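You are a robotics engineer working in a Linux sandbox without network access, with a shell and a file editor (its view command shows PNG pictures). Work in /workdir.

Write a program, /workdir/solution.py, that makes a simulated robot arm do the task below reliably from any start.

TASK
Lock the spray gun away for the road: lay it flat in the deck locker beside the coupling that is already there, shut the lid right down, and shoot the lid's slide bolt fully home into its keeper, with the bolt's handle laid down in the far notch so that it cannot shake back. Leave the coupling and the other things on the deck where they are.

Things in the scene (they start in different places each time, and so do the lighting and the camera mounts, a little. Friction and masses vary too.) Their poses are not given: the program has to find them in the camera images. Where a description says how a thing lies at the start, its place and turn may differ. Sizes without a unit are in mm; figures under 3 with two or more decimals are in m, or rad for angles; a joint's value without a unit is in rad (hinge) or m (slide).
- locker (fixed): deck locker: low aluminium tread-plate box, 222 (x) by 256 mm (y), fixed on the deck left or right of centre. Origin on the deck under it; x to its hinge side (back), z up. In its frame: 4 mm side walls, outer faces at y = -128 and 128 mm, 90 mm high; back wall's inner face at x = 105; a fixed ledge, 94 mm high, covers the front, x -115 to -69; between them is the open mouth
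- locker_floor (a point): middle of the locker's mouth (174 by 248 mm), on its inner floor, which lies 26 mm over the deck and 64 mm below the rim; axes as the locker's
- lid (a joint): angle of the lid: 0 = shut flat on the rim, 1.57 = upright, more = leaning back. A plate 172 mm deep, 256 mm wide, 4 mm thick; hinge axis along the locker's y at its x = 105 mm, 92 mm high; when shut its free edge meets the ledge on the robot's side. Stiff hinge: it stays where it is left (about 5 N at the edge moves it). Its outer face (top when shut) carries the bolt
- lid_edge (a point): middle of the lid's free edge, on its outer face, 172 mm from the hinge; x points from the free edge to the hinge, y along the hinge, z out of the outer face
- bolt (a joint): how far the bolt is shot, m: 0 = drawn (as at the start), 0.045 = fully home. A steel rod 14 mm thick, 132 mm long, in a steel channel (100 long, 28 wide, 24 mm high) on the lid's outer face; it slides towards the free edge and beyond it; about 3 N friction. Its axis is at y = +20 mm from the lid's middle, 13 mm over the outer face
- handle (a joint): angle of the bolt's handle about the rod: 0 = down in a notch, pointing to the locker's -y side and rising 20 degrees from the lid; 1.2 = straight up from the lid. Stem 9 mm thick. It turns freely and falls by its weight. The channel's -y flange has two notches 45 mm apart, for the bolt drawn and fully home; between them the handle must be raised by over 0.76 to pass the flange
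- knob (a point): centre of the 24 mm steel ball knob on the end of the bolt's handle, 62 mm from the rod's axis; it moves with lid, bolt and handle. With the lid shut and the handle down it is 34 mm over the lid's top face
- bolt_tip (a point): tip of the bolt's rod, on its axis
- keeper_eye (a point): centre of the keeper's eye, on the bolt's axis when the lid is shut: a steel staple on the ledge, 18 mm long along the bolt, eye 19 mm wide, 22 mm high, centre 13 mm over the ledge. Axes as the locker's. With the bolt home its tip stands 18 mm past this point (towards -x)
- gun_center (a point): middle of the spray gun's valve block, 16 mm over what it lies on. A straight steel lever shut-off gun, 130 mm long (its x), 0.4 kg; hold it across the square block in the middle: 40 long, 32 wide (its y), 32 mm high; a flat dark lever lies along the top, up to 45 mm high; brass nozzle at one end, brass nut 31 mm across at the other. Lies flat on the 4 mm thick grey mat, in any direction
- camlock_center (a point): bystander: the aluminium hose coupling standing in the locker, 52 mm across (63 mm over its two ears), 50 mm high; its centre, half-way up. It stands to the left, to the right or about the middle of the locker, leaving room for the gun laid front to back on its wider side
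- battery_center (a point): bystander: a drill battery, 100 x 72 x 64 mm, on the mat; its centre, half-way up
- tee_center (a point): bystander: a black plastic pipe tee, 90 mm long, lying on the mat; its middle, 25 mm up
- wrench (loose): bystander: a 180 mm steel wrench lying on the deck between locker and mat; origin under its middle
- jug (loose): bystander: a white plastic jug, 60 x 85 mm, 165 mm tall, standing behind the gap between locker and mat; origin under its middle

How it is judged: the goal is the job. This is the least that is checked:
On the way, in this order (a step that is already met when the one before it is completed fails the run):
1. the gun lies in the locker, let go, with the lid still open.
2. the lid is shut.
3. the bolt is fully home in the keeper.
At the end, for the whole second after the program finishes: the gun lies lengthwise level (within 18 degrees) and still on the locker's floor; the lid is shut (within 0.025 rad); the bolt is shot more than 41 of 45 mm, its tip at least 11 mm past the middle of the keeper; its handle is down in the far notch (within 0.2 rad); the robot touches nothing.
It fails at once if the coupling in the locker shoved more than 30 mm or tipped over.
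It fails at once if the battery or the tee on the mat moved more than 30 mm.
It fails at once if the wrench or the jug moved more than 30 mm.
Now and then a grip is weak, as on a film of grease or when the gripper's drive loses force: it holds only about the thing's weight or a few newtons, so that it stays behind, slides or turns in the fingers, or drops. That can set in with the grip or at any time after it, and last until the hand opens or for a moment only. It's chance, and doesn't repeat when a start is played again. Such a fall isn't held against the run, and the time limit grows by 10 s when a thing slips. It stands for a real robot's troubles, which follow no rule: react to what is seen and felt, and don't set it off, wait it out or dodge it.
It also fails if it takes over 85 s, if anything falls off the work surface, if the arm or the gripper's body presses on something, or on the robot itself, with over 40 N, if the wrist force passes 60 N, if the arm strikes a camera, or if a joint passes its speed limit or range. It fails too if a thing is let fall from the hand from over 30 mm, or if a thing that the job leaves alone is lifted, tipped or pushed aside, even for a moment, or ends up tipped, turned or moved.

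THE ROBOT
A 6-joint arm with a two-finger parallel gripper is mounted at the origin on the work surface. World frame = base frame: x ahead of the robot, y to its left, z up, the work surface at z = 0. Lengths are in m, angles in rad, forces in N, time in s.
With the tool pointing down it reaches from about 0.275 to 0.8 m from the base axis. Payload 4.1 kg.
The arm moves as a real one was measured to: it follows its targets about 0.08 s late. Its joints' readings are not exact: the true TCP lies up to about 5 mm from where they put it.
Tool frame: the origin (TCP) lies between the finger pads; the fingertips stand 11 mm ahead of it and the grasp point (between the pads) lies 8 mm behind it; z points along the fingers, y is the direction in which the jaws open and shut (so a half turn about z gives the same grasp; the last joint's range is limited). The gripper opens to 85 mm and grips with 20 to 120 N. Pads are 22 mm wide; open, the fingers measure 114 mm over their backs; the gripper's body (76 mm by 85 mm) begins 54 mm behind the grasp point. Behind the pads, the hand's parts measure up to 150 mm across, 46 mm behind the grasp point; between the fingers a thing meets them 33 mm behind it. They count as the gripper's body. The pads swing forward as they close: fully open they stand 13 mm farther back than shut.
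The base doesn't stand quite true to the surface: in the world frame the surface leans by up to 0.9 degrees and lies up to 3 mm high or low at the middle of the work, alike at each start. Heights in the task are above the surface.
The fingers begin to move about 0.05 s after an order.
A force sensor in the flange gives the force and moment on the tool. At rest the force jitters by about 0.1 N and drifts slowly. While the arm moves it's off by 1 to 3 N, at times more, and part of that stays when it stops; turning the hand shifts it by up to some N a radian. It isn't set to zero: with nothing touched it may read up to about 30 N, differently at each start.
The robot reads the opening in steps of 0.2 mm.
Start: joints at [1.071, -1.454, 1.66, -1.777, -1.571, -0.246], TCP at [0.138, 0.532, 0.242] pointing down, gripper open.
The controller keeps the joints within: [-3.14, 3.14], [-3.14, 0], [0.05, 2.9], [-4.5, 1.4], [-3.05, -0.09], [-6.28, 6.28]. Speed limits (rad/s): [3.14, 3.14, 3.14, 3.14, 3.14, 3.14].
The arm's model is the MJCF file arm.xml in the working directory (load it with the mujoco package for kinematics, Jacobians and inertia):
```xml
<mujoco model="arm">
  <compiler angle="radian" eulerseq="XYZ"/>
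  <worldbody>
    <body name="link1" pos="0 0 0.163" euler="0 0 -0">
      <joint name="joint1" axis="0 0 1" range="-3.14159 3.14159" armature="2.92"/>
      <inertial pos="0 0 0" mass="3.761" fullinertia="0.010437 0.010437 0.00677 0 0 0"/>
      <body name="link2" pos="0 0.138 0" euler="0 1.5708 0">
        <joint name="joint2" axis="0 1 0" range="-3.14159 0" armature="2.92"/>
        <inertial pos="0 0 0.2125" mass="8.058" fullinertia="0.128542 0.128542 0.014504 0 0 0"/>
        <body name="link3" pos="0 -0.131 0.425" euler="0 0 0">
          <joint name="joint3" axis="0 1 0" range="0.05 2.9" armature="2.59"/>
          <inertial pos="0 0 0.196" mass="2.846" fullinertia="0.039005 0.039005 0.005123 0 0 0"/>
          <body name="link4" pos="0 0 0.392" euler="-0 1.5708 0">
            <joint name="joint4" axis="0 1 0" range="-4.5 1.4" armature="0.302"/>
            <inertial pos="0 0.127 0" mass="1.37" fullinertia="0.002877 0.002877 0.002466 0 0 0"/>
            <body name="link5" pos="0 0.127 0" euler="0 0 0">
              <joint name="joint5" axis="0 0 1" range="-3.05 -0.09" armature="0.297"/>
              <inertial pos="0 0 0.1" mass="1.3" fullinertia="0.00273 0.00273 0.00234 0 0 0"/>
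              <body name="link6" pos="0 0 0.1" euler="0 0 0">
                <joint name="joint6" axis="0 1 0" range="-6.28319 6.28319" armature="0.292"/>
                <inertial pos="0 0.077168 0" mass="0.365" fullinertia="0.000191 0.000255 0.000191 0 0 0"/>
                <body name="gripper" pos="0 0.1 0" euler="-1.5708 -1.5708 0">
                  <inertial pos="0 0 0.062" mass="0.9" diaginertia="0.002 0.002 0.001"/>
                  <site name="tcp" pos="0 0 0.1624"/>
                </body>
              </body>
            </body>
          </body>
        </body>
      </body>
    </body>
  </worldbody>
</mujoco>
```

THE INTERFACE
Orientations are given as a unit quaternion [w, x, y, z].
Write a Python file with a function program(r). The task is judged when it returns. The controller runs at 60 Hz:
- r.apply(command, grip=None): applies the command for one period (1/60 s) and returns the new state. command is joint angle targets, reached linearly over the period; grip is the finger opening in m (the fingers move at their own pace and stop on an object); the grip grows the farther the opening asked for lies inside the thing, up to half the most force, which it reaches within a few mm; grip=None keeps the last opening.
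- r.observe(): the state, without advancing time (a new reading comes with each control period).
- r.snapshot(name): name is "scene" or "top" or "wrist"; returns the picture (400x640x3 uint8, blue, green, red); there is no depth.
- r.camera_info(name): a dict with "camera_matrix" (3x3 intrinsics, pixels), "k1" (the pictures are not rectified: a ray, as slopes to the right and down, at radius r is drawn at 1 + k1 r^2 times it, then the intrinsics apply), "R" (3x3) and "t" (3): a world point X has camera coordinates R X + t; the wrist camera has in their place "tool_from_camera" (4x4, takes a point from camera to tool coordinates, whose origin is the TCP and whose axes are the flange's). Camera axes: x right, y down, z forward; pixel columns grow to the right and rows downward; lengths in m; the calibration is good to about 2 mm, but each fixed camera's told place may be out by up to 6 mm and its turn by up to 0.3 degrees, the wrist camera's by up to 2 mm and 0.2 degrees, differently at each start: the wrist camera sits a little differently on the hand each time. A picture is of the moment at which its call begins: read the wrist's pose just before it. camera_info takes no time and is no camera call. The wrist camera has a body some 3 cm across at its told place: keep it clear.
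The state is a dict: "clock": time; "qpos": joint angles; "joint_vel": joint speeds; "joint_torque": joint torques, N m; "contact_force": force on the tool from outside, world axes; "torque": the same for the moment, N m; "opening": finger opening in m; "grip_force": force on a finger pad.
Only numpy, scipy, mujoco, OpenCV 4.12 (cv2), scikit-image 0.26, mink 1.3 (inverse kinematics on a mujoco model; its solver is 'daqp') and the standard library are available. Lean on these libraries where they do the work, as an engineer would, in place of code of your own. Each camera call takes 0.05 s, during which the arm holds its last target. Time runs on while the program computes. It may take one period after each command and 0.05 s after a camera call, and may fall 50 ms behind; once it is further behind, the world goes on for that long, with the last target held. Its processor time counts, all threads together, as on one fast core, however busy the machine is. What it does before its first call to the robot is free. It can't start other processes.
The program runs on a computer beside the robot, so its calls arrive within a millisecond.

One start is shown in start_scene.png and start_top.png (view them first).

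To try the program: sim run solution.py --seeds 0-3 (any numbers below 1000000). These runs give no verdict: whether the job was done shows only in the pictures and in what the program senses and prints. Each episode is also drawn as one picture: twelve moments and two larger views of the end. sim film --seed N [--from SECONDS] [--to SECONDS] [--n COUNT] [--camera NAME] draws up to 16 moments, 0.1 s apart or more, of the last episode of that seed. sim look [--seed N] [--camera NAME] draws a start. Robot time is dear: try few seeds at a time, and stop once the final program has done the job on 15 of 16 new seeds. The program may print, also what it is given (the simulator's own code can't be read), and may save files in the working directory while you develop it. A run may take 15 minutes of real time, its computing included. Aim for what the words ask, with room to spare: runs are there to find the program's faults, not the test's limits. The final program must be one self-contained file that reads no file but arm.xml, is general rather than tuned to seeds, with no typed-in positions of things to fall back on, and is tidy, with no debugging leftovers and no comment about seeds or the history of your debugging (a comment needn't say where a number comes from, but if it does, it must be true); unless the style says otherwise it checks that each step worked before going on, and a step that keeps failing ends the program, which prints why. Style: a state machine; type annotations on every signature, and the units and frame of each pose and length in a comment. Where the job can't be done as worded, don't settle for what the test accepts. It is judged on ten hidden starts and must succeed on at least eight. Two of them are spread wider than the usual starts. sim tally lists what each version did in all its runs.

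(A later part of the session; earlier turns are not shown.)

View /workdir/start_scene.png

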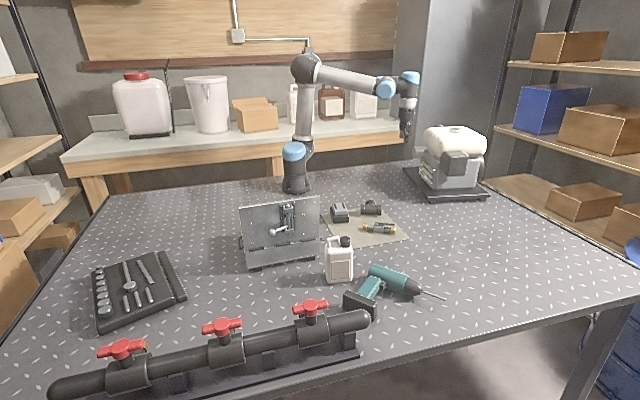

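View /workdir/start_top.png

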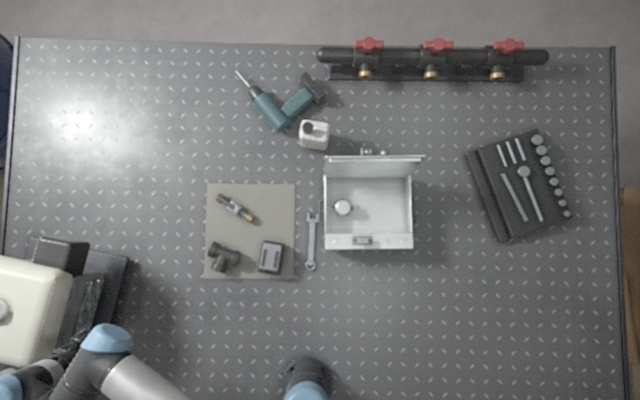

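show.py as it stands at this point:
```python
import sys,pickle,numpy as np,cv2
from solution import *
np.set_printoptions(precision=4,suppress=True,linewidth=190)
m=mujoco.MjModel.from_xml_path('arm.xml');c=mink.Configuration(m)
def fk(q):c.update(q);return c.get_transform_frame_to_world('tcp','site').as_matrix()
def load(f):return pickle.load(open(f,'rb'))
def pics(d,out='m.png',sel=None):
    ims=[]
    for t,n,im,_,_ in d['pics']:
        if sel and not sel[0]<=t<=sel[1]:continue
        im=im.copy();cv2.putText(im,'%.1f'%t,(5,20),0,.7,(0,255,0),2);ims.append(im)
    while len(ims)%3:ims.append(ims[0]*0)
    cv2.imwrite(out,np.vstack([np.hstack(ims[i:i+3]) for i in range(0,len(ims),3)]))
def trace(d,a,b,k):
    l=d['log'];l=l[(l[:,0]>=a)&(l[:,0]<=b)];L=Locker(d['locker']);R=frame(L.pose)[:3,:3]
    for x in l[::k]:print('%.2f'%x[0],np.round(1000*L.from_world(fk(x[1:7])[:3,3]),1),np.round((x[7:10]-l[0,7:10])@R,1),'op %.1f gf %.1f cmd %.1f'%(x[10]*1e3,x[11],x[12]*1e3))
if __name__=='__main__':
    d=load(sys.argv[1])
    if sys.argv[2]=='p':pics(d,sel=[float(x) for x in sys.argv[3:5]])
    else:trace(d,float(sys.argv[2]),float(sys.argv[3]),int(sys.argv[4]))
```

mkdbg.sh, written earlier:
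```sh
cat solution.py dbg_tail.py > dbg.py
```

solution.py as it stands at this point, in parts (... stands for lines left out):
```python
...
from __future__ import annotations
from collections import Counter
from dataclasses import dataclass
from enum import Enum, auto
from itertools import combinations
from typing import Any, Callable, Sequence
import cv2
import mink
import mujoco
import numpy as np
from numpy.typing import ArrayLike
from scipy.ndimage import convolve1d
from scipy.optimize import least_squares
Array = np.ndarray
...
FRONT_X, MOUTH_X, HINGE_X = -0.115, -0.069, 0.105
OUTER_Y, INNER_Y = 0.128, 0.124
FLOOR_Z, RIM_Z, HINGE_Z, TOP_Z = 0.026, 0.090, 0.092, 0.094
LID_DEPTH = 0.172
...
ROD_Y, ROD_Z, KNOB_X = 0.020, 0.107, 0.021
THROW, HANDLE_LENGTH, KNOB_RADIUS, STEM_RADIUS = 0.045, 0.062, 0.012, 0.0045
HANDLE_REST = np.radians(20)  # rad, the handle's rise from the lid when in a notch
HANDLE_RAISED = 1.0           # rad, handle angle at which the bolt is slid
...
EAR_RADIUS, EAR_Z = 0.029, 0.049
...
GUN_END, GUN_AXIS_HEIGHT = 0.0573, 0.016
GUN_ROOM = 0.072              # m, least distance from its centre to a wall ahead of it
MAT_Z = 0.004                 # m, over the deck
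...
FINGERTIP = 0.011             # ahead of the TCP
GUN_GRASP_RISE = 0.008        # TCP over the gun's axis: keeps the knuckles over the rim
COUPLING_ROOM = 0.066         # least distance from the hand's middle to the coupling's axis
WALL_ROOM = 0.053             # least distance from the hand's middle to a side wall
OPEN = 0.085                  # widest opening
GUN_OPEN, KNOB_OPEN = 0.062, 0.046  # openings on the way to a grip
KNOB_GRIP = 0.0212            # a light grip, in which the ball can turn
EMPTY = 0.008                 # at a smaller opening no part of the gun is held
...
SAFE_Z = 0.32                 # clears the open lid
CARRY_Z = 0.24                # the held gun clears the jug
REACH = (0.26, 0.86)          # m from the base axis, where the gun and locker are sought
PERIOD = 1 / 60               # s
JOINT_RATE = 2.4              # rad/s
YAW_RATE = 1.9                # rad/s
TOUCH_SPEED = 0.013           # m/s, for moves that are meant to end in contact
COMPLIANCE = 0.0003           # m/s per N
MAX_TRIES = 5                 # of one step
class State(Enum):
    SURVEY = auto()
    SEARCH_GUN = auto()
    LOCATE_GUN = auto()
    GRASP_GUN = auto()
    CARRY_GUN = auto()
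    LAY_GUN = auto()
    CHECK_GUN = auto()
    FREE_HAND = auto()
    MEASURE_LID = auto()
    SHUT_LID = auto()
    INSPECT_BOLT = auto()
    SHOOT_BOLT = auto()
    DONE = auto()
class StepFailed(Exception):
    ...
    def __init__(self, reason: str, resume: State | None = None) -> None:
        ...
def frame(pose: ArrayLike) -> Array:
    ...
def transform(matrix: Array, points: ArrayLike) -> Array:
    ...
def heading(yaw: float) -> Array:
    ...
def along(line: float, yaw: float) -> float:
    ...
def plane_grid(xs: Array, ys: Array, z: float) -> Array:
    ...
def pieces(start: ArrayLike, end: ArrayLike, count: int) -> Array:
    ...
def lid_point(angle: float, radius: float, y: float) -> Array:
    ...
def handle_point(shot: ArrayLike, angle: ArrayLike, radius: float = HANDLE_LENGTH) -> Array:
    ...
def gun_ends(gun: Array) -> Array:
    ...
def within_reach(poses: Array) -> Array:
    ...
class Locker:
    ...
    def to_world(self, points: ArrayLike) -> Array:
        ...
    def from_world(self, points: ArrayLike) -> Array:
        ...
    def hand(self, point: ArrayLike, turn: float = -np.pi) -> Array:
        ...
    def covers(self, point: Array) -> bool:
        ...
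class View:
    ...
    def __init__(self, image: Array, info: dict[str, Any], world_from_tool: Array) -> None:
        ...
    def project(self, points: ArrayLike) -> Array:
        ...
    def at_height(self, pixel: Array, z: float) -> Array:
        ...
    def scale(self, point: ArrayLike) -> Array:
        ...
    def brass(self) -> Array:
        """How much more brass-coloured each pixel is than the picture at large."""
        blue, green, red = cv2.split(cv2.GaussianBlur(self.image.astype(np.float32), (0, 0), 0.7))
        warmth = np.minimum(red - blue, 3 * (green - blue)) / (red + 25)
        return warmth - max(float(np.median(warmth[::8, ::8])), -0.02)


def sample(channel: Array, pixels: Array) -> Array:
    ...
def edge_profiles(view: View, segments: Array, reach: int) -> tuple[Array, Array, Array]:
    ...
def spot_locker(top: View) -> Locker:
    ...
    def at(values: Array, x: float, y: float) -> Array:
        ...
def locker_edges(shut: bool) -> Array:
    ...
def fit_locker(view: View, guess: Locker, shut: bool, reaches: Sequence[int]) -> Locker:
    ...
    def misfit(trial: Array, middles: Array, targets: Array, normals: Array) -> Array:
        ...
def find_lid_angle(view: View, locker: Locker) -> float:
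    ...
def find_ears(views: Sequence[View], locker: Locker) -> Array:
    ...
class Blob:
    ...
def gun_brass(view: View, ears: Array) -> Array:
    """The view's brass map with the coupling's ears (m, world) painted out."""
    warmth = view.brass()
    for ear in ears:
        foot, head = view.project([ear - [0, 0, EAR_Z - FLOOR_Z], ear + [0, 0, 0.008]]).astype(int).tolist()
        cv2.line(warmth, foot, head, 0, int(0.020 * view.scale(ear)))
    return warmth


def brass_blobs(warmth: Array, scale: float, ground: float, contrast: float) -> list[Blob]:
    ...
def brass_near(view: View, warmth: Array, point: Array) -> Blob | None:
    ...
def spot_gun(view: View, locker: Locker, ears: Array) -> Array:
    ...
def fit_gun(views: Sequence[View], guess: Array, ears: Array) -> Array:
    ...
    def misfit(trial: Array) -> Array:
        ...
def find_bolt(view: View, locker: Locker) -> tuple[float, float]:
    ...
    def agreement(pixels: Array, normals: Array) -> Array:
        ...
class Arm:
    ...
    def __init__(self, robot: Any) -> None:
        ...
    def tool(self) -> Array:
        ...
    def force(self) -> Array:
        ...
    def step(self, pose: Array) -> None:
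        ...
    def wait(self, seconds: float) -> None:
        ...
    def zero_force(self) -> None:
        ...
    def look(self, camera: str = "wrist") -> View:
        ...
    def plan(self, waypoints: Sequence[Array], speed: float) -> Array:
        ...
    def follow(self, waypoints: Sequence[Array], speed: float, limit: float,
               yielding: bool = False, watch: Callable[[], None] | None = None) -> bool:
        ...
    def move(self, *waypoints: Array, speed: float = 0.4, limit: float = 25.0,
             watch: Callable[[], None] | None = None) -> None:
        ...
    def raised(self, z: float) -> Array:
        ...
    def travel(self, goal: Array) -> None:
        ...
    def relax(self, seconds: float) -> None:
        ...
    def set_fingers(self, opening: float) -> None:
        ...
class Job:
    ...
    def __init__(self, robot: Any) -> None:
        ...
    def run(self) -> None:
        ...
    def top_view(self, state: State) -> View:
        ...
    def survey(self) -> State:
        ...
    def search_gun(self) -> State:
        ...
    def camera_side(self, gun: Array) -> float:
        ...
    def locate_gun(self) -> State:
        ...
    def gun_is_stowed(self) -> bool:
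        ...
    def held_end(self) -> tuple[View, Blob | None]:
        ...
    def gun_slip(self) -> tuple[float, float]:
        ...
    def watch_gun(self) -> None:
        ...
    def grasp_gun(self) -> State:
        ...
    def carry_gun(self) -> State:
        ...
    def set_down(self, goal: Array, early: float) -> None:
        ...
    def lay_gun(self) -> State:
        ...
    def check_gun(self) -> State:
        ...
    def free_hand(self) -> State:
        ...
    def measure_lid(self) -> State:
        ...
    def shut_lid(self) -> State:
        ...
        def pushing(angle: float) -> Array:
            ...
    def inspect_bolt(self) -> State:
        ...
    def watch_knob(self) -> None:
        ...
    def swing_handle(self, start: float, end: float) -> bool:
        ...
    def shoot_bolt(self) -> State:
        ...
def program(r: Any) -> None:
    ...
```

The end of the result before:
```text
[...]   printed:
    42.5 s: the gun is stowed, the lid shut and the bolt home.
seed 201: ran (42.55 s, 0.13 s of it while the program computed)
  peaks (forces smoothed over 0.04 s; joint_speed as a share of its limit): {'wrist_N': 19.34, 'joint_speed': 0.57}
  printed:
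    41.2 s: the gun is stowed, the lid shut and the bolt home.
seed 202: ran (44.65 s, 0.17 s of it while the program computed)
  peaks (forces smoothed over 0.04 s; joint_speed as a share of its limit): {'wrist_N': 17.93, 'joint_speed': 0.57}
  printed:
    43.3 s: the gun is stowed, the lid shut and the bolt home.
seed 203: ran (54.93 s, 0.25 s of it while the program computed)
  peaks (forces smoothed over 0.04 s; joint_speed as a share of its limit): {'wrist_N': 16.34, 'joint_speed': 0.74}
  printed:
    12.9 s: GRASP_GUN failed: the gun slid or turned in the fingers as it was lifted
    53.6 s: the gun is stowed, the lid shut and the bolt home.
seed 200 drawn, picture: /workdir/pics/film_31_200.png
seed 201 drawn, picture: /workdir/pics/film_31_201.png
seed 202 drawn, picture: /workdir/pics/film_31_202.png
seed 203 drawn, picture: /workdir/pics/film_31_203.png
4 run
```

```bash
cd /workdir; sim film --seed 203 --from 11.4 --to 14.5 --n 8 --camera wrist; sim run solution.py --seeds 204-207 | grep -v drawn
```

```text
picture: /workdir/pics/part_0_203.png
seed 204: ran (43.67 s, 0.13 s of it while the program computed)
  peaks (forces smoothed over 0.04 s; joint_speed as a share of its limit): {'wrist_N': 19.51, 'joint_speed': 0.58}
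  printed:
    42.3 s: the gun is stowed, the lid shut and the bolt home.
seed 205: ran (44.02 s, 0.15 s of it while the program computed)
  peaks (forces smoothed over 0.04 s; joint_speed as a share of its limit): {'wrist_N': 18.15, 'joint_speed': 0.57}
  printed:
    42.7 s: the gun is stowed, the lid shut and the bolt home.
seed 206: ran (44.59 s, 0.14 s of it while the program computed)
  peaks (forces smoothed over 0.04 s; joint_speed as a share of its limit): {'wrist_N': 20.22, 'joint_speed': 0.65}
  printed:
    43.2 s: the gun is stowed, the lid shut and the bolt home.
seed 207: ran (43.68 s, 0.14 s of it while the program computed)
  peaks (forces smoothed over 0.04 s; joint_speed as a share of its limit): {'wrist_N': 20.78, 'joint_speed': 0.56}
  printed:
    42.3 s: the gun is stowed, the lid shut and the bolt home.
4 run
```

View /workdir/pics/part_0_203.png

View /workdir/pics/film_31_203.png

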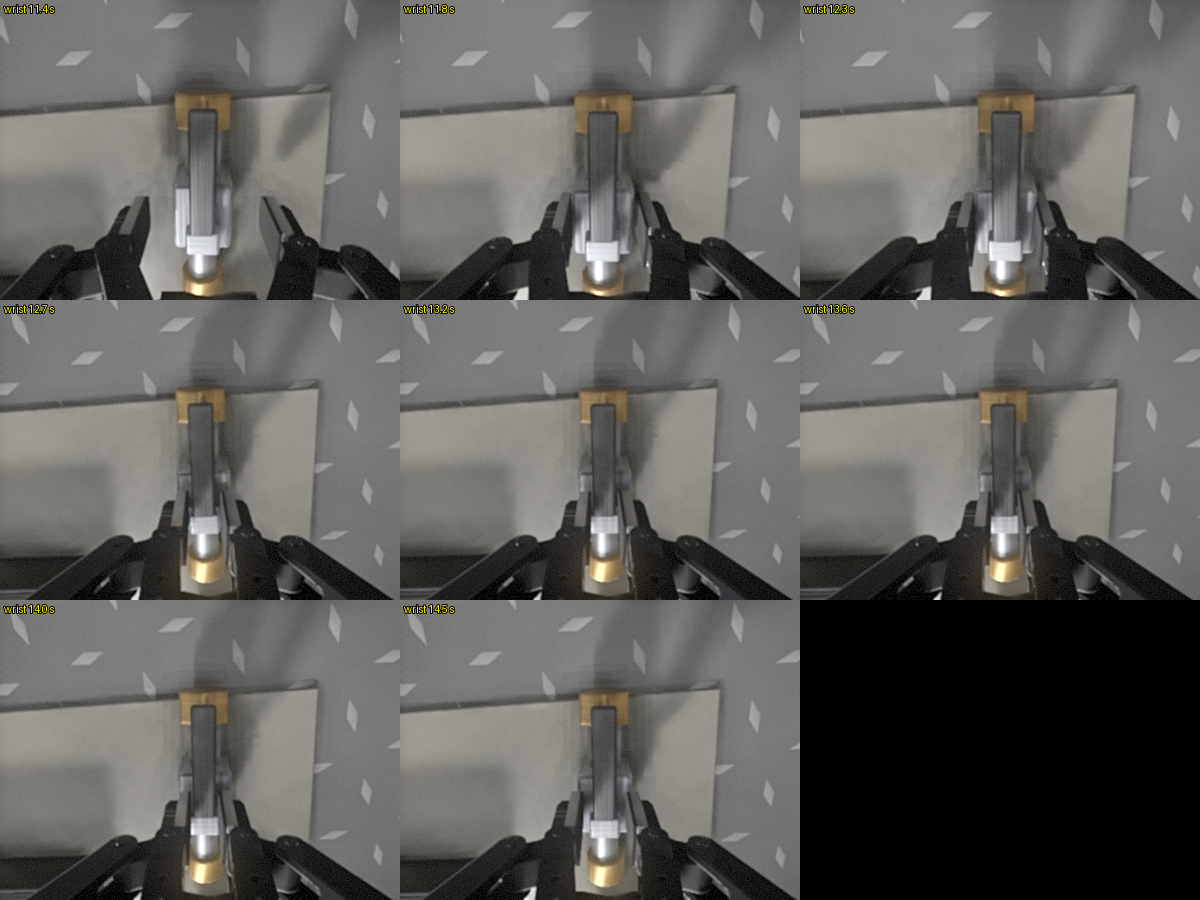

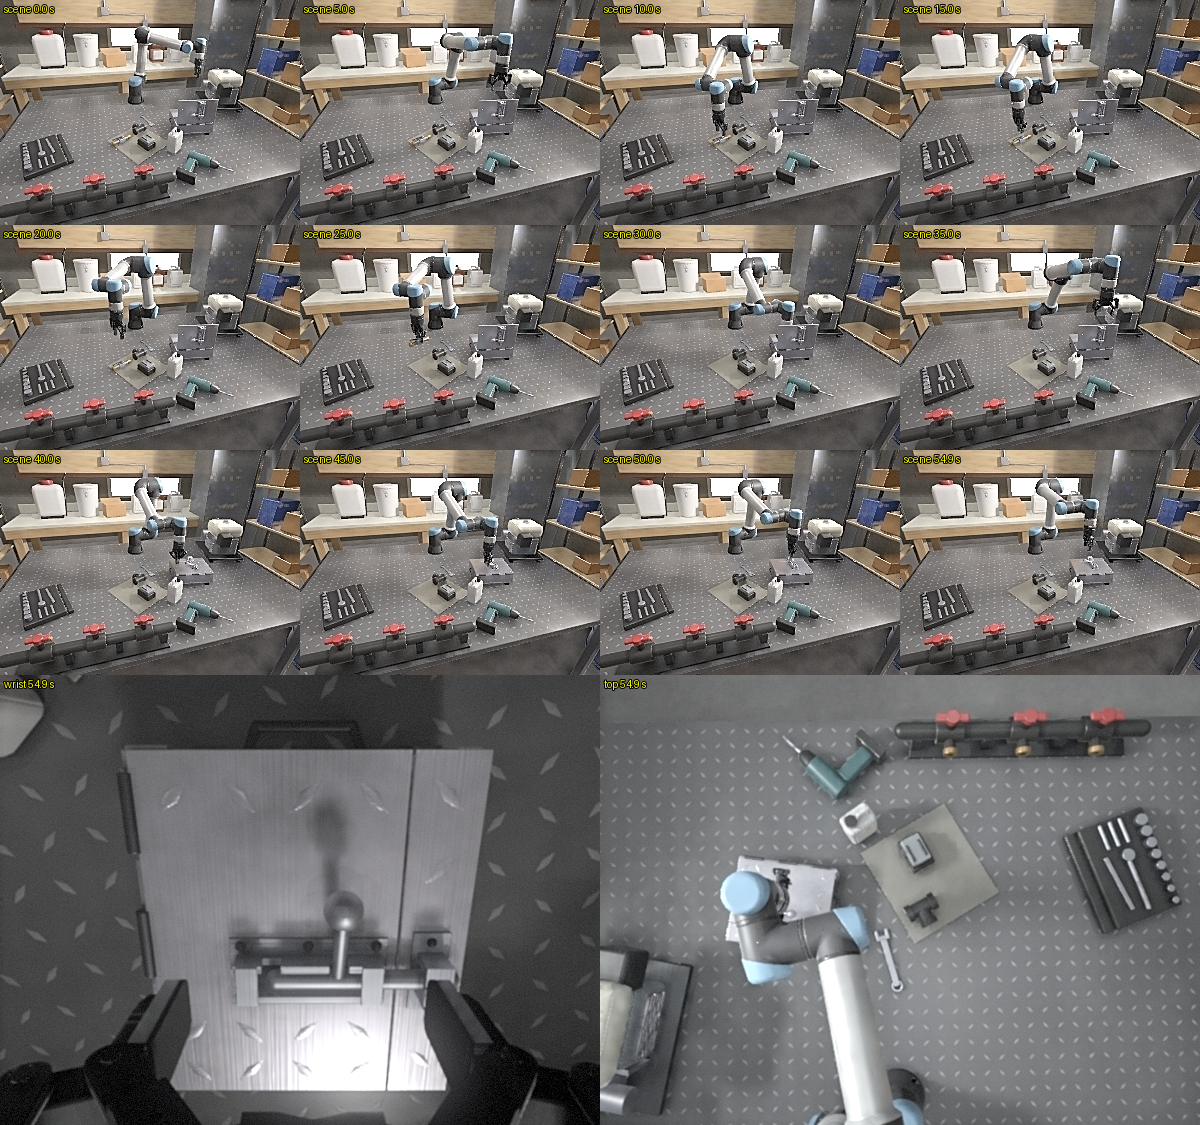

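```bash
cd /workdir; sim run solution.py --seeds 208-211 | grep -v drawn;  sim run solution.py --seeds 212-215 | grep -v drawn
```

```text
seed 208: ran (43.54 s, 0.12 s of it while the program computed)
  peaks (forces smoothed over 0.04 s; joint_speed as a share of its limit): {'wrist_N': 17.24, 'joint_speed': 0.65}
  printed:
    42.2 s: the gun is stowed, the lid shut and the bolt home.
seed 209: ran (43.98 s, 0.1 s of it while the program computed)
  peaks (forces smoothed over 0.04 s; joint_speed as a share of its limit): {'wrist_N': 17.35, 'joint_speed': 0.56}
  printed:
    42.6 s: the gun is stowed, the lid shut and the bolt home.
seed 210: ran (44.25 s, 0.23 s of it while the program computed)
  peaks (forces smoothed over 0.04 s; joint_speed as a share of its limit): {'wrist_N': 17.61, 'joint_speed': 0.68}
  printed:
    42.9 s: the gun is stowed, the lid shut and the bolt home.
seed 211: ran (43.98 s, 0.17 s of it while the program computed)
  peaks (forces smoothed over 0.04 s; joint_speed as a share of its limit): {'wrist_N': 17.38, 'joint_speed': 0.57}
  printed:
    42.6 s: the gun is stowed, the lid shut and the bolt home.
4 run
seed 212: stopped at 11.59 s: the program stopped with an error, or used up its computing time (11.59 s, 0.24 s of it while the program computed)
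  peaks (forces smoothed over 0.04 s; joint_speed as a share of its limit): {'wrist_N': 5.03, 'joint_speed': 0.53}
  printed:
    Traceback (most recent call last):
      File "/workdir/solution.py", line 925, in program
        Job(r).run()
        ~~~~~~~~~~^^
      File "/workdir/solution.py", line 639, in run
        state = step()
      File "/workdir/solution.py", line 747, in grasp_gun
        _, end = self.held_end()
                 ~~~~~~~~~~~~~^^
      File "/workdir/solution.py", line 718, in held_end
        return view, brass_near(view, gun_brass(view, self.ears), end)
                                      ~~~~~~~~~^^^^^^^^^^^^^^^^^
      File "/workdir/solution.py", line 349, in gun_brass
        cv2.line(warmth, foot, head, 0, int(0.020 * view.scale(ear)))
        ~~~~~~~~^^^^^^^^^^^^^^^^^^^^^^^^^^^^^^^^^^^^^^^^^^^^^^^^^^^^^
    cv2.error: OpenCV(4.12.0) /io/opencv/modules/imgproc/src/drawing.cpp:1823: error: (-215:Assertion failed) 0 < thickness && thickness <= MAX_THICKNESS in function 'line'
seed 213: ran (44.06 s, 0.14 s of it while the program computed)
  peaks (forces smoothed over 0.04 s; joint_speed as a share of its limit): {'wrist_N': 17.67, 'joint_speed': 0.66}
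  printed:
    42.7 s: the gun is stowed, the lid shut and the bolt home.
seed 214: stopped at 11.65 s: the program stopped with an error, or used up its computing time (11.65 s, 0.25 s of it while the program computed)
  peaks (forces smoothed over 0.04 s; joint_speed as a share of its limit): {'wrist_N': 6.64, 'joint_speed': 0.56}
  printed:
    Traceback (most recent call last):
      File "/workdir/solution.py", line 925, in program
        Job(r).run()
        ~~~~~~~~~~^^
      File "/workdir/solution.py", line 639, in run
        state = step()
      File "/workdir/solution.py", line 747, in grasp_gun
        _, end = self.held_end()
                 ~~~~~~~~~~~~~^^
      File "/workdir/solution.py", line 718, in held_end
        return view, brass_near(view, gun_brass(view, self.ears), end)
                                      ~~~~~~~~~^^^^^^^^^^^^^^^^^
      File "/workdir/solution.py", line 349, in gun_brass
        cv2.line(warmth, foot, head, 0, int(0.020 * view.scale(ear)))
        ~~~~~~~~^^^^^^^^^^^^^^^^^^^^^^^^^^^^^^^^^^^^^^^^^^^^^^^^^^^^^
    cv2.error: OpenCV(4.12.0) /io/opencv/modules/imgproc/src/drawing.cpp:1823: error: (-215:Assertion failed) 0 < thickness && thickness <= MAX_THICKNESS in function 'line'
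seed 215: ran (44.88 s, 0.33 s of it while the program computed)
  peaks (forces smoothed over 0.04 s; joint_speed as a share of its limit): {'wrist_N': 19.46, 'joint_speed': 0.56}
  printed:
    43.5 s: the gun is stowed, the lid shut and the bolt home.
4 run
```

```bash
cd /workdir; python - <<'E'
s=open('solution.py').read()
a=s[s.index("    for ear in ears:\n"):s.index("    return warmth\n\n\ndef brass_blobs")]
s=s.replace(a,'''    for ear in ears:
        ends = np.array([ear - [0, 0, EAR_Z - FLOOR_Z], ear + [0, 0, 0.008]])  # m, world: foot and head
        if transform(view.camera_from_world, ends)[:, 2].min() > 0.05:  # in front of the camera
            foot, head = view.project(ends).astype(int).tolist()
            cv2.line(warmth, foot, head, 0, int(0.020 * view.scale(ear)) + 1)
''')
open('solution.py','w').write(s)
E
python - <<'E'
from show import *
import glob
d=load(glob.glob('keep/r_*')[0]);p=d['pics'][4];L=Locker(d['locker']);rng=np.random.default_rng(0);n=0
for i in range(1500):
    h=[rng.uniform(.25,.8),rng.uniform(-.5,.5),rng.uniform(.02,.34),rng.uniform(-7,2)]
    T=frame(h)@np.diag([1,-1,-1,1]);q=d['pics'][rng.integers(1,len(d['pics']))];v=View(q[2],p[3],T)
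    w=gun_brass(v,d['ears']);brass_near(v,w,transform(T,[GUN_END,0,.008]))
    if i%5==0:
      for f in (lambda:fit_gun([v],spot_gun(v,L,d['ears']),d['ears']),lambda:fit_gun([v,v],np.r_[h[:2],.02,h[3],0],d['ears'])):
        try:f()
        except StepFailed:n+=1
print('no crash',n)
E
sim run solution.py --seeds 212,214 | grep -v drawn; for s in 300-303 304-307; do sim run solution.py --seeds $s | grep -v drawn; done
```

```text
no crash 436
seed 212: ran (43.98 s, 0.15 s of it while the program computed)
  peaks (forces smoothed over 0.04 s; joint_speed as a share of its limit): {'wrist_N': 17.68, 'joint_speed': 0.62}
  printed:
    42.6 s: the gun is stowed, the lid shut and the bolt home.
seed 214: ran (44.56 s, 0.24 s of it while the program computed)
  peaks (forces smoothed over 0.04 s; joint_speed as a share of its limit): {'wrist_N': 18.49, 'joint_speed': 0.56}
  printed:
    43.2 s: the gun is stowed, the lid shut and the bolt home.
2 run
seed 300: ran (42.82 s, 0.13 s of it while the program computed)
  peaks (forces smoothed over 0.04 s; joint_speed as a share of its limit): {'wrist_N': 19.31, 'joint_speed': 0.66}
  printed:
    41.5 s: the gun is stowed, the lid shut and the bolt home.
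seed 301: ran (45.83 s, 0.12 s of it while the program computed)
  peaks (forces smoothed over 0.04 s; joint_speed as a share of its limit): {'wrist_N': 19.73, 'joint_speed': 0.63}
  printed:
    44.5 s: the gun is stowed, the lid shut and the bolt home.
seed 302: ran (44.33 s, 0.13 s of it while the program computed)
  peaks (forces smoothed over 0.04 s; joint_speed as a share of its limit): {'wrist_N': 18.57, 'joint_speed': 0.76}
  printed:
    43.0 s: the gun is stowed, the lid shut and the bolt home.
seed 303: ran (42.51 s, 0.07 s of it while the program computed)
  peaks (forces smoothed over 0.04 s; joint_speed as a share of its limit): {'wrist_N': 17.95, 'joint_speed': 0.64}
  printed:
    41.2 s: the gun is stowed, the lid shut and the bolt home.
4 run
seed 304: ran (63.24 s, 0.21 s of it while the program computed)
  peaks (forces smoothed over 0.04 s; joint_speed as a share of its limit): {'wrist_N': 18.51, 'joint_speed': 0.57}
  printed:
    12.6 s: GRASP_GUN failed: the gun slid or turned in the fingers as it was lifted
    22.2 s: GRASP_GUN failed: the gun slid or turned in the fingers as it was lifted
    61.9 s: the gun is stowed, the lid shut and the bolt home.
seed 305: ran (44.37 s, 0.17 s of it while the program computed)
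  peaks (forces smoothed over 0.04 s; joint_speed as a share of its limit): {'wrist_N': 19.73, 'joint_speed': 0.73}
  printed:
    43.0 s: the gun is stowed, the lid shut and the bolt home.
seed 306: ran (42.93 s, 0.21 s of it while the program computed)
  peaks (forces smoothed over 0.04 s; joint_speed as a share of its limit): {'wrist_N': 15.62, 'joint_speed': 0.63}
  printed:
    41.6 s: the gun is stowed, the lid shut and the bolt home.
seed 307: ran (41.27 s, 0.13 s of it while the program computed)
  peaks (forces smoothed over 0.04 s; joint_speed as a share of its limit): {'wrist_N': 17.37, 'joint_speed': 0.56}
  printed:
    39.9 s: the gun is stowed, the lid shut and the bolt home.
4 run
```

```bash
cd /workdir; sim film --seed 304 --from 11.6 --to 12.6 --n 4 --camera wrist;  sim film --seed 304 --from 21.2 --to 22.2 --n 4 --camera wrist; for s in 308-311 312-315; do sim run solution.py --seeds $s | grep -v drawn; done; python -c "
import cv2,glob,numpy as np
cv2.imwrite('m.png',np.vstack([cv2.imread(f) for f in sorted(glob.glob('pics/part_*_304.png'))]))"
```

View /workdir/m.png

```text
picture: /workdir/pics/part_1_304.png
picture: /workdir/pics/part_2_304.png
seed 308: ran (43.81 s, 0.12 s of it while the program computed)
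  peaks (forces smoothed over 0.04 s; joint_speed as a share of its limit): {'wrist_N': 20.11, 'joint_speed': 0.66}
  printed:
    42.5 s: the gun is stowed, the lid shut and the bolt home.
seed 309: ran (61.95 s, 0.07 s of it while the program computed)
  peaks (forces smoothed over 0.04 s; joint_speed as a share of its limit): {'wrist_N': 17.17, 'joint_speed': 0.56}
  printed:
    11.8 s: GRASP_GUN failed: the gun slid or turned in the fingers as it was lifted
    21.3 s: GRASP_GUN failed: the gun slid or turned in the fingers as it was lifted
    60.6 s: the gun is stowed, the lid shut and the bolt home.
seed 310: ran (43.64 s, 0.12 s of it while the program computed)
  peaks (forces smoothed over 0.04 s; joint_speed as a share of its limit): {'wrist_N': 18.83, 'joint_speed': 0.57}
  printed:
    42.3 s: the gun is stowed, the lid shut and the bolt home.
seed 311: ran (43.31 s, 0.23 s of it while the program computed)
  peaks (forces smoothed over 0.04 s; joint_speed as a share of its limit): {'wrist_N': 18.72, 'joint_speed': 0.7}
  printed:
    42.0 s: the gun is stowed, the lid shut and the bolt home.
4 run
seed 312: ran (43.33 s, 0.09 s of it while the program computed)
  peaks (forces smoothed over 0.04 s; joint_speed as a share of its limit): {'wrist_N': 19.74, 'joint_speed': 0.62}
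  printed:
    42.0 s: the gun is stowed, the lid shut and the bolt home.
seed 313: ran (43.41 s, 0.14 s of it while the program computed)
  peaks (forces smoothed over 0.04 s; joint_speed as a share of its limit): {'wrist_N': 18.77, 'joint_speed': 0.6}
  printed:
    42.1 s: the gun is stowed, the lid shut and the bolt home.
seed 314: ran (43.23 s, 0.07 s of it while the program computed)
  peaks (forces smoothed over 0.04 s; joint_speed as a share of its limit): {'wrist_N': 19.33, 'joint_speed': 0.64}
  printed:
    41.9 s: the gun is stowed, the lid shut and the bolt home.
seed 315: ran (42.71 s, 0.07 s of it while the program computed)
  peaks (forces smoothed over 0.04 s; joint_speed as a share of its limit): {'wrist_N': 16.3, 'joint_speed': 0.62}
  printed:
    41.4 s: the gun is stowed, the lid shut and the bolt home.
4 run
```

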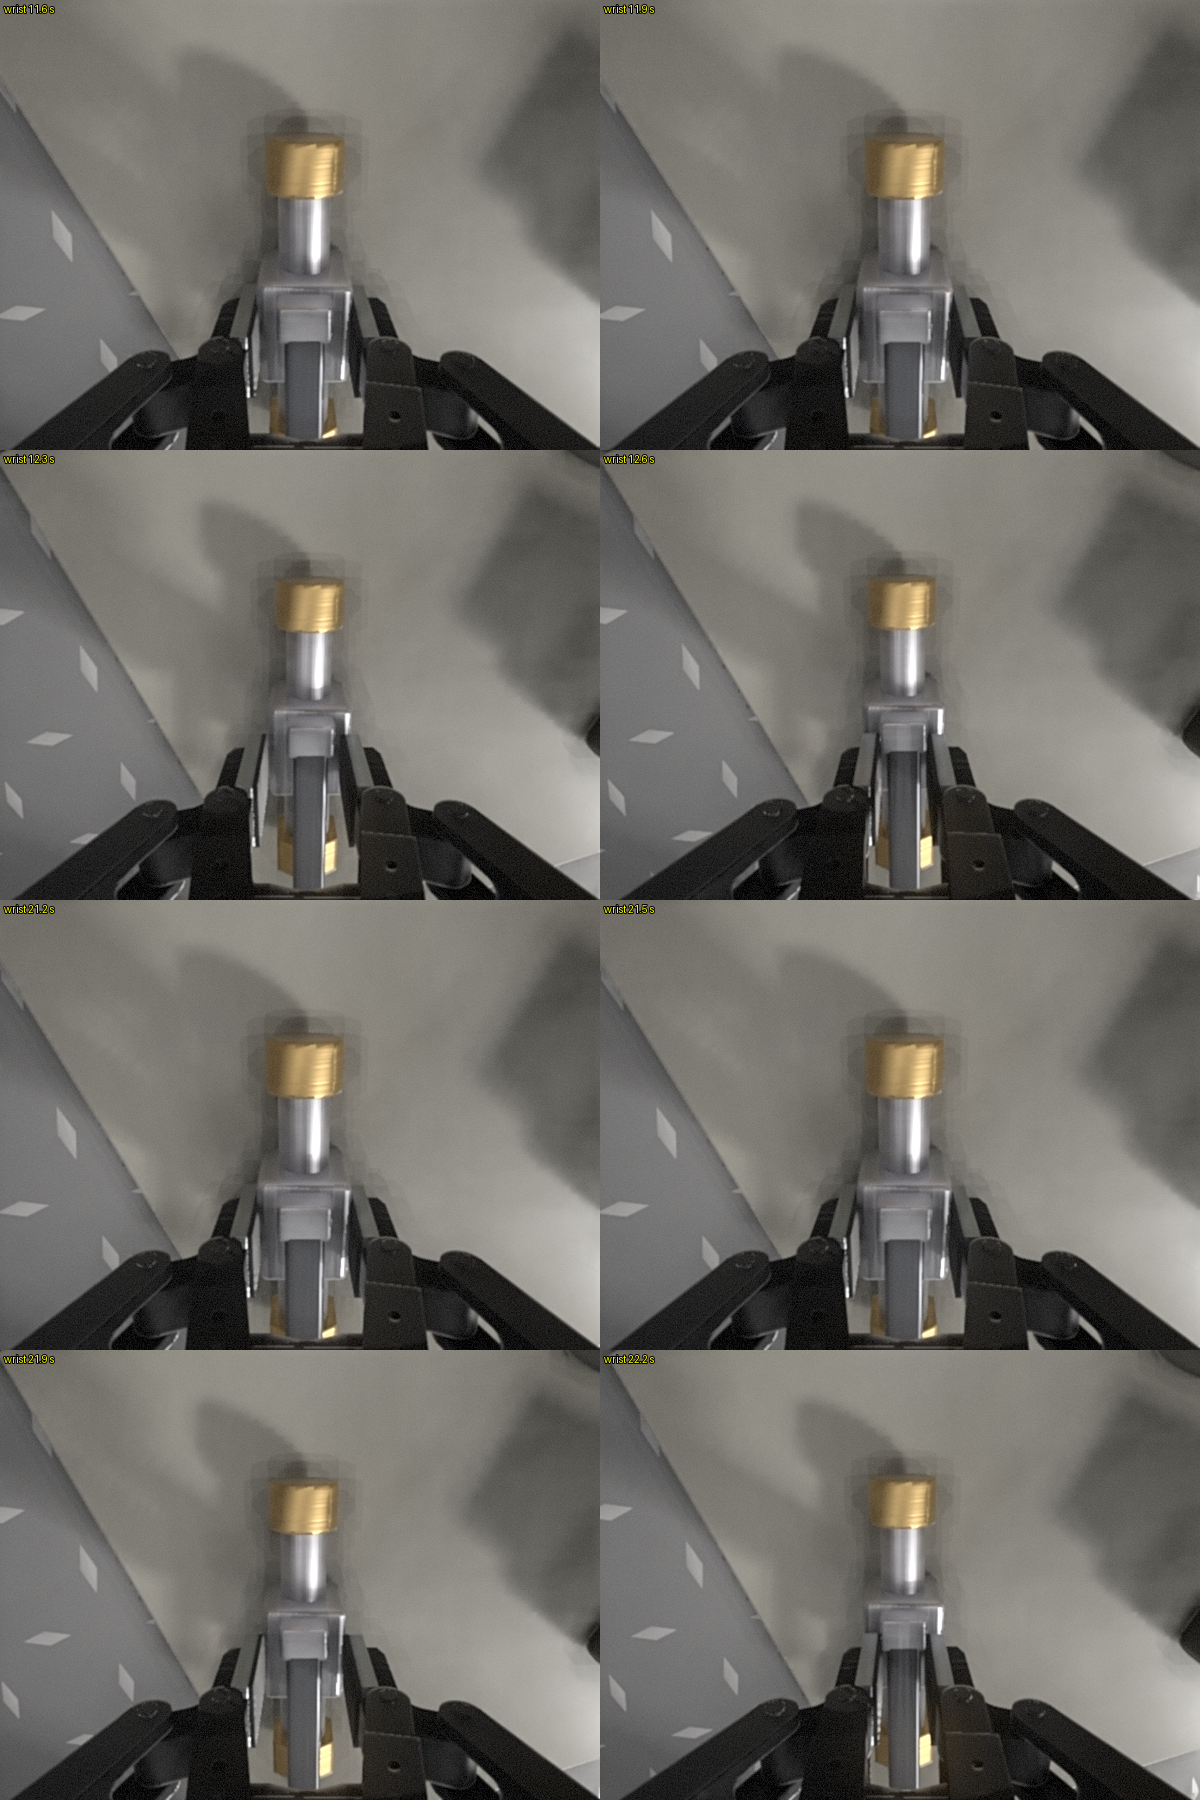

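```bash
cd /workdir; for s in $(seq 300 315); do sim film --seed $s --from 0 --to 200 --n 2 --camera top >/dev/null; done; sim film --seed 309 --from 10.8 --to 21.3 --n 2 --camera wrist >/dev/null; python - <<'E'
import cv2,glob,os,numpy as np
W=[];D=[]
for s in range(300,316):
    f=max(glob.glob(f'pics/film_*_{s}.png'),key=os.path.getmtime);W.append(cv2.imread(f)[830:1050,180:520])
    fs=sorted(glob.glob(f'pics/part_*_{s}.png'),key=os.path.getmtime);p=cv2.imread(fs[-2] if s==309 else fs[-1]);h,w=p.shape[:2]
    a,b=(cv2.cvtColor(x,cv2.COLOR_BGR2GRAY) for x in (p[:,:w//2],p[:,w//2:]))
    D.append(cv2.resize(np.dstack([a,a,b])[int(h*.2):int(h*.78),int(w*.06):int(w*.42)],(460,280)))
g=lambda L:np.vstack([np.hstack(L[i:i+4]) for i in range(0,16,4)])
cv2.imwrite('m.png',g(W));cv2.imwrite('m2.png',g(D))
E
sim tally solution.py
```

View /workdir/m.png

View /workdir/m2.png

```text
versions 1-7: 17 runs
version 8, i2.py: 1 runs, on seeds 101; peak wrist force 21 N, highest fall 1 mm, largest shift of a thing to be left alone 0 mm
version 9, i4.py: 1 runs, on seeds 103; peak wrist force 20 N, highest fall 0 mm, largest shift of a thing to be left alone 0 mm
version 10, i1.py: 1 runs, on seeds 100; peak wrist force 18 N, highest fall 134 mm, largest shift of a thing to be left alone 61 mm
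version 11, i3.py: 1 runs, on seeds 102; peak wrist force 18 N, highest fall 75 mm, largest shift of a thing to be left alone 0 mm
version 12, i2.py: 1 runs, on seeds 104; peak wrist force 16 N, highest fall 104 mm, largest shift of a thing to be left alone 0 mm
version 13, i1.py: 1 runs, on seeds 101; peak wrist force 11 N, highest fall 101 mm, largest shift of a thing to be left alone 42 mm
version 14, i2.py: 1 runs, on seeds 105; peak wrist force 19 N, highest fall 4 mm, largest shift of a thing to be left alone 0 mm
version 15, i1.py: 1 runs, on seeds 101; peak wrist force 20 N, highest fall 97 mm, largest shift of a thing to be left alone 43 mm
version 16, i3.py: 1 runs, on seeds 106; peak wrist force 3 N, highest fall 0 mm, largest shift of a thing to be left alone 0 mm
version 17, dbg.py: 1 runs, on seeds 106; peak wrist force 16 N, highest fall 0 mm, largest shift of a thing to be left alone 0 mm
version 18, solution.py: 16 runs, on seeds 200-215; peak wrist force 21 N, highest fall 0 mm, largest shift of a thing to be left alone 0 mm
version 19, solution.py as it stands: 18 runs, on seeds 212,214,300-315; peak wrist force 20 N, highest fall 0 mm, largest shift of a thing to be left alone 0 mm
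```

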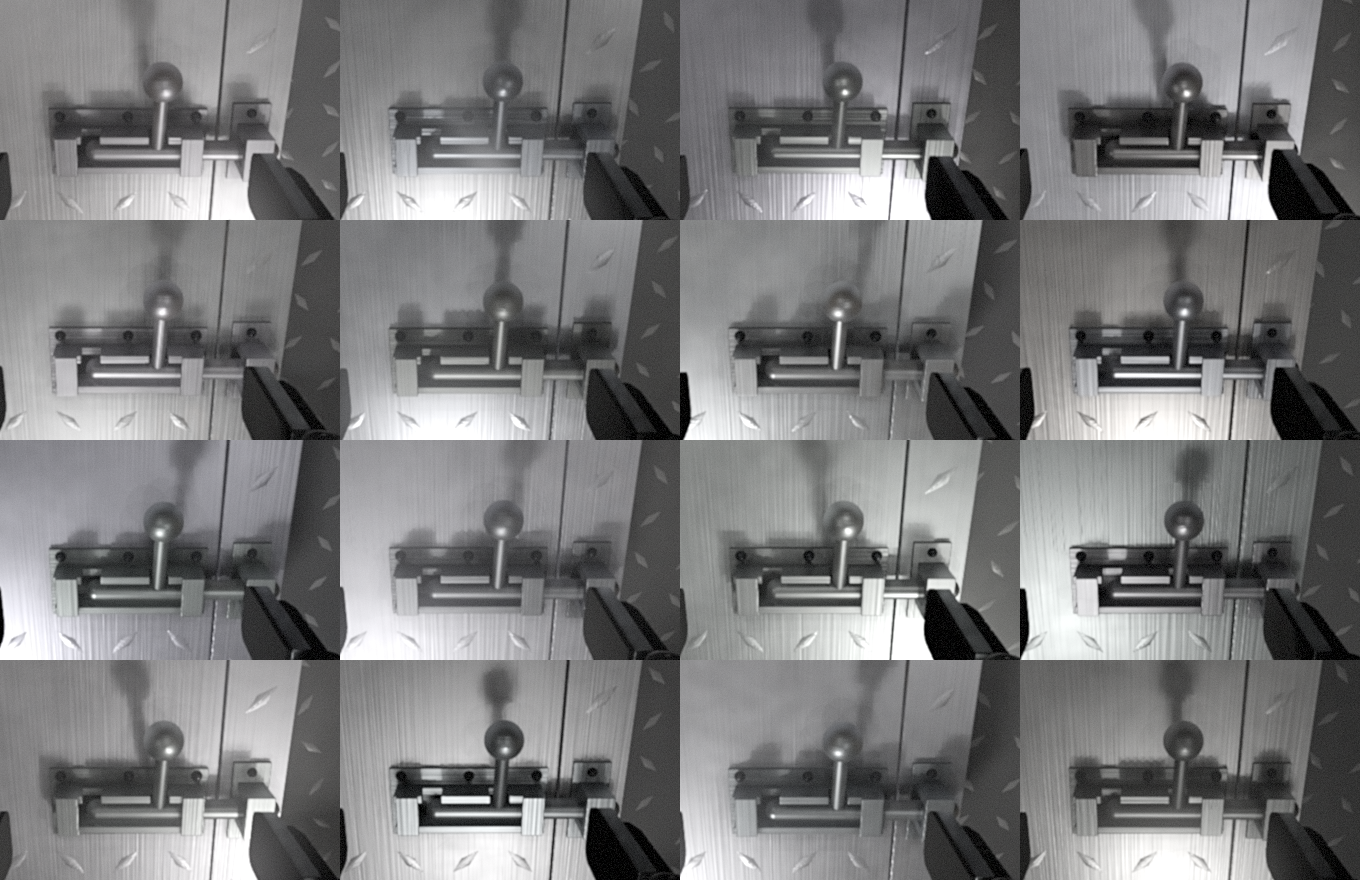

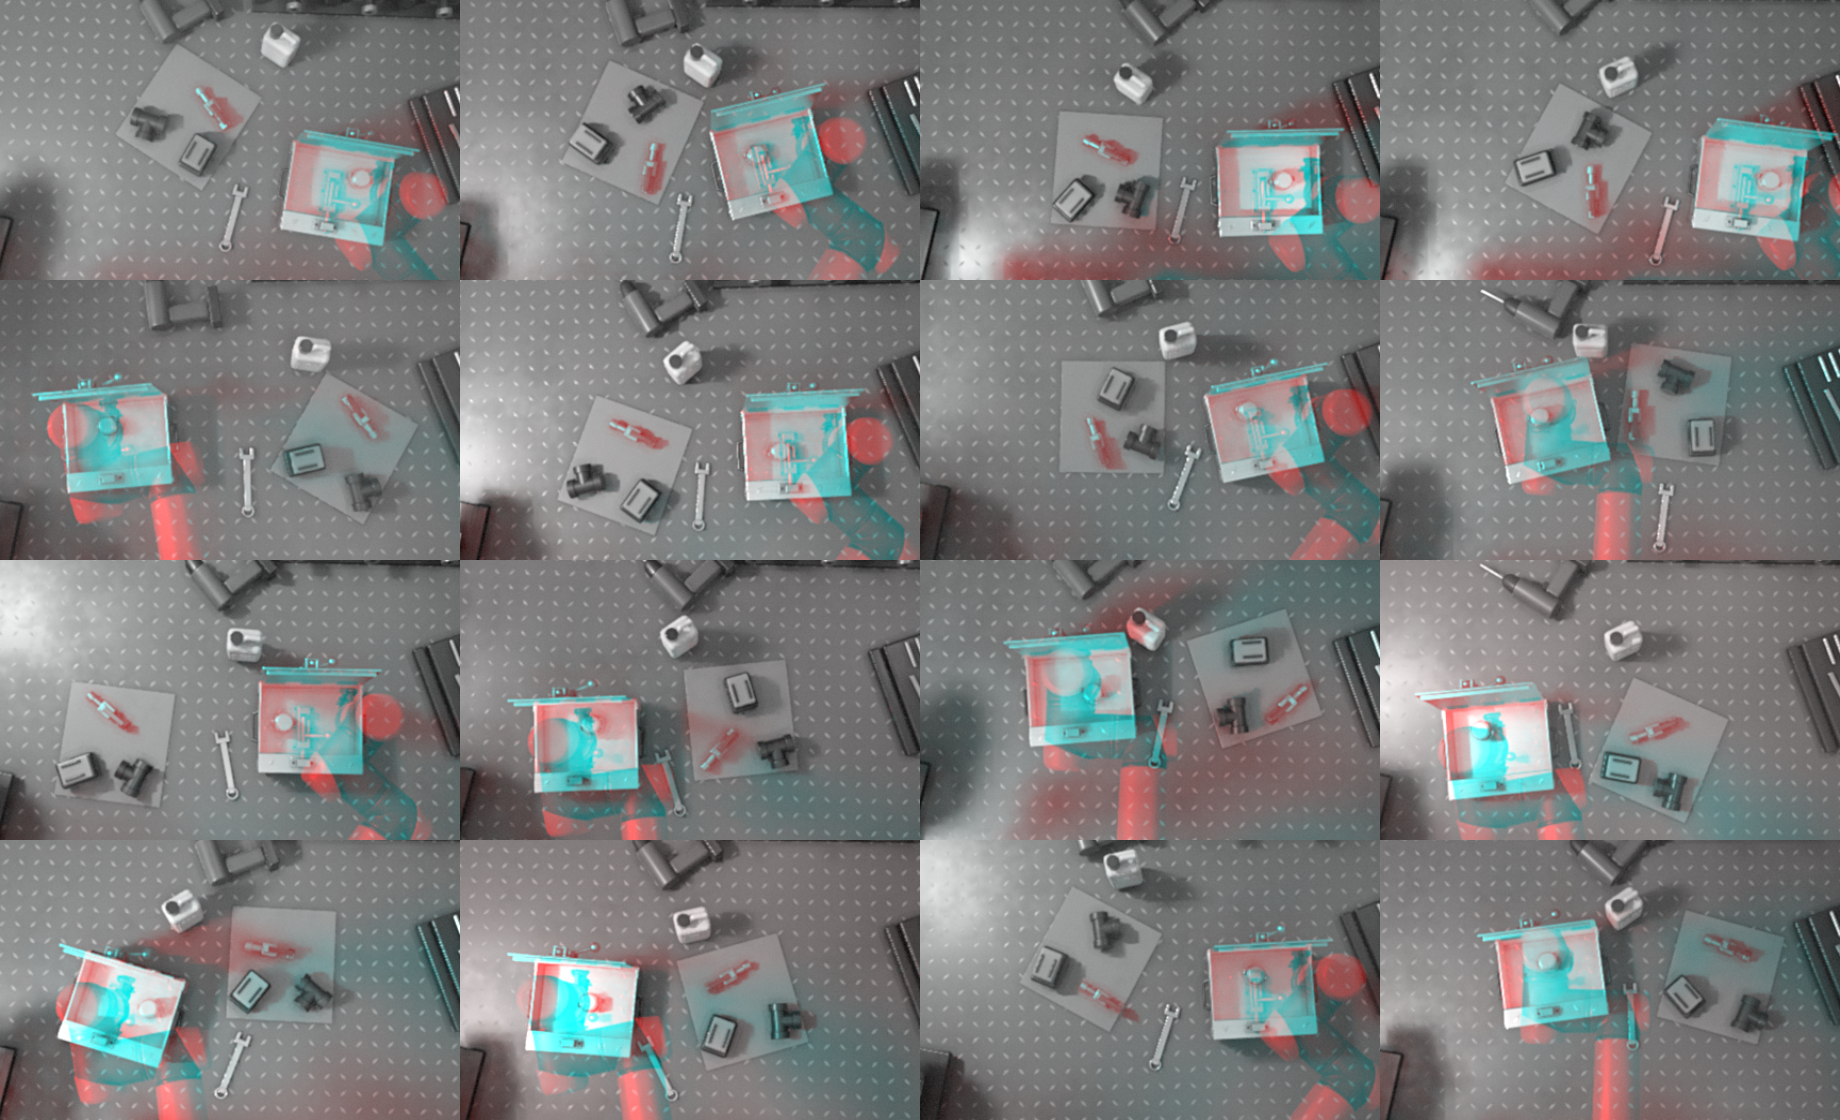

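```bash
cd /workdir; rm -rf data keep base.py vis.py old.py show.py dbg.py dbg_tail.py mkdbg.sh p[0-9].py t[0-9].py i[0-9].py o[0-9] m.png m2.png; python -m pyflakes solution.py; grep -nic "seed\|debug" solution.py; ls; sim tally solution.py | tail -1
```

```text
0
arm.xml
pics
solution.py
start_scene.png
start_top.png
version 19, solution.py as it stands: 18 runs, on seeds 212,214,300-315; peak wrist force 20 N, highest fall 0 mm, largest shift of a thing to be left alone 0 mm
```

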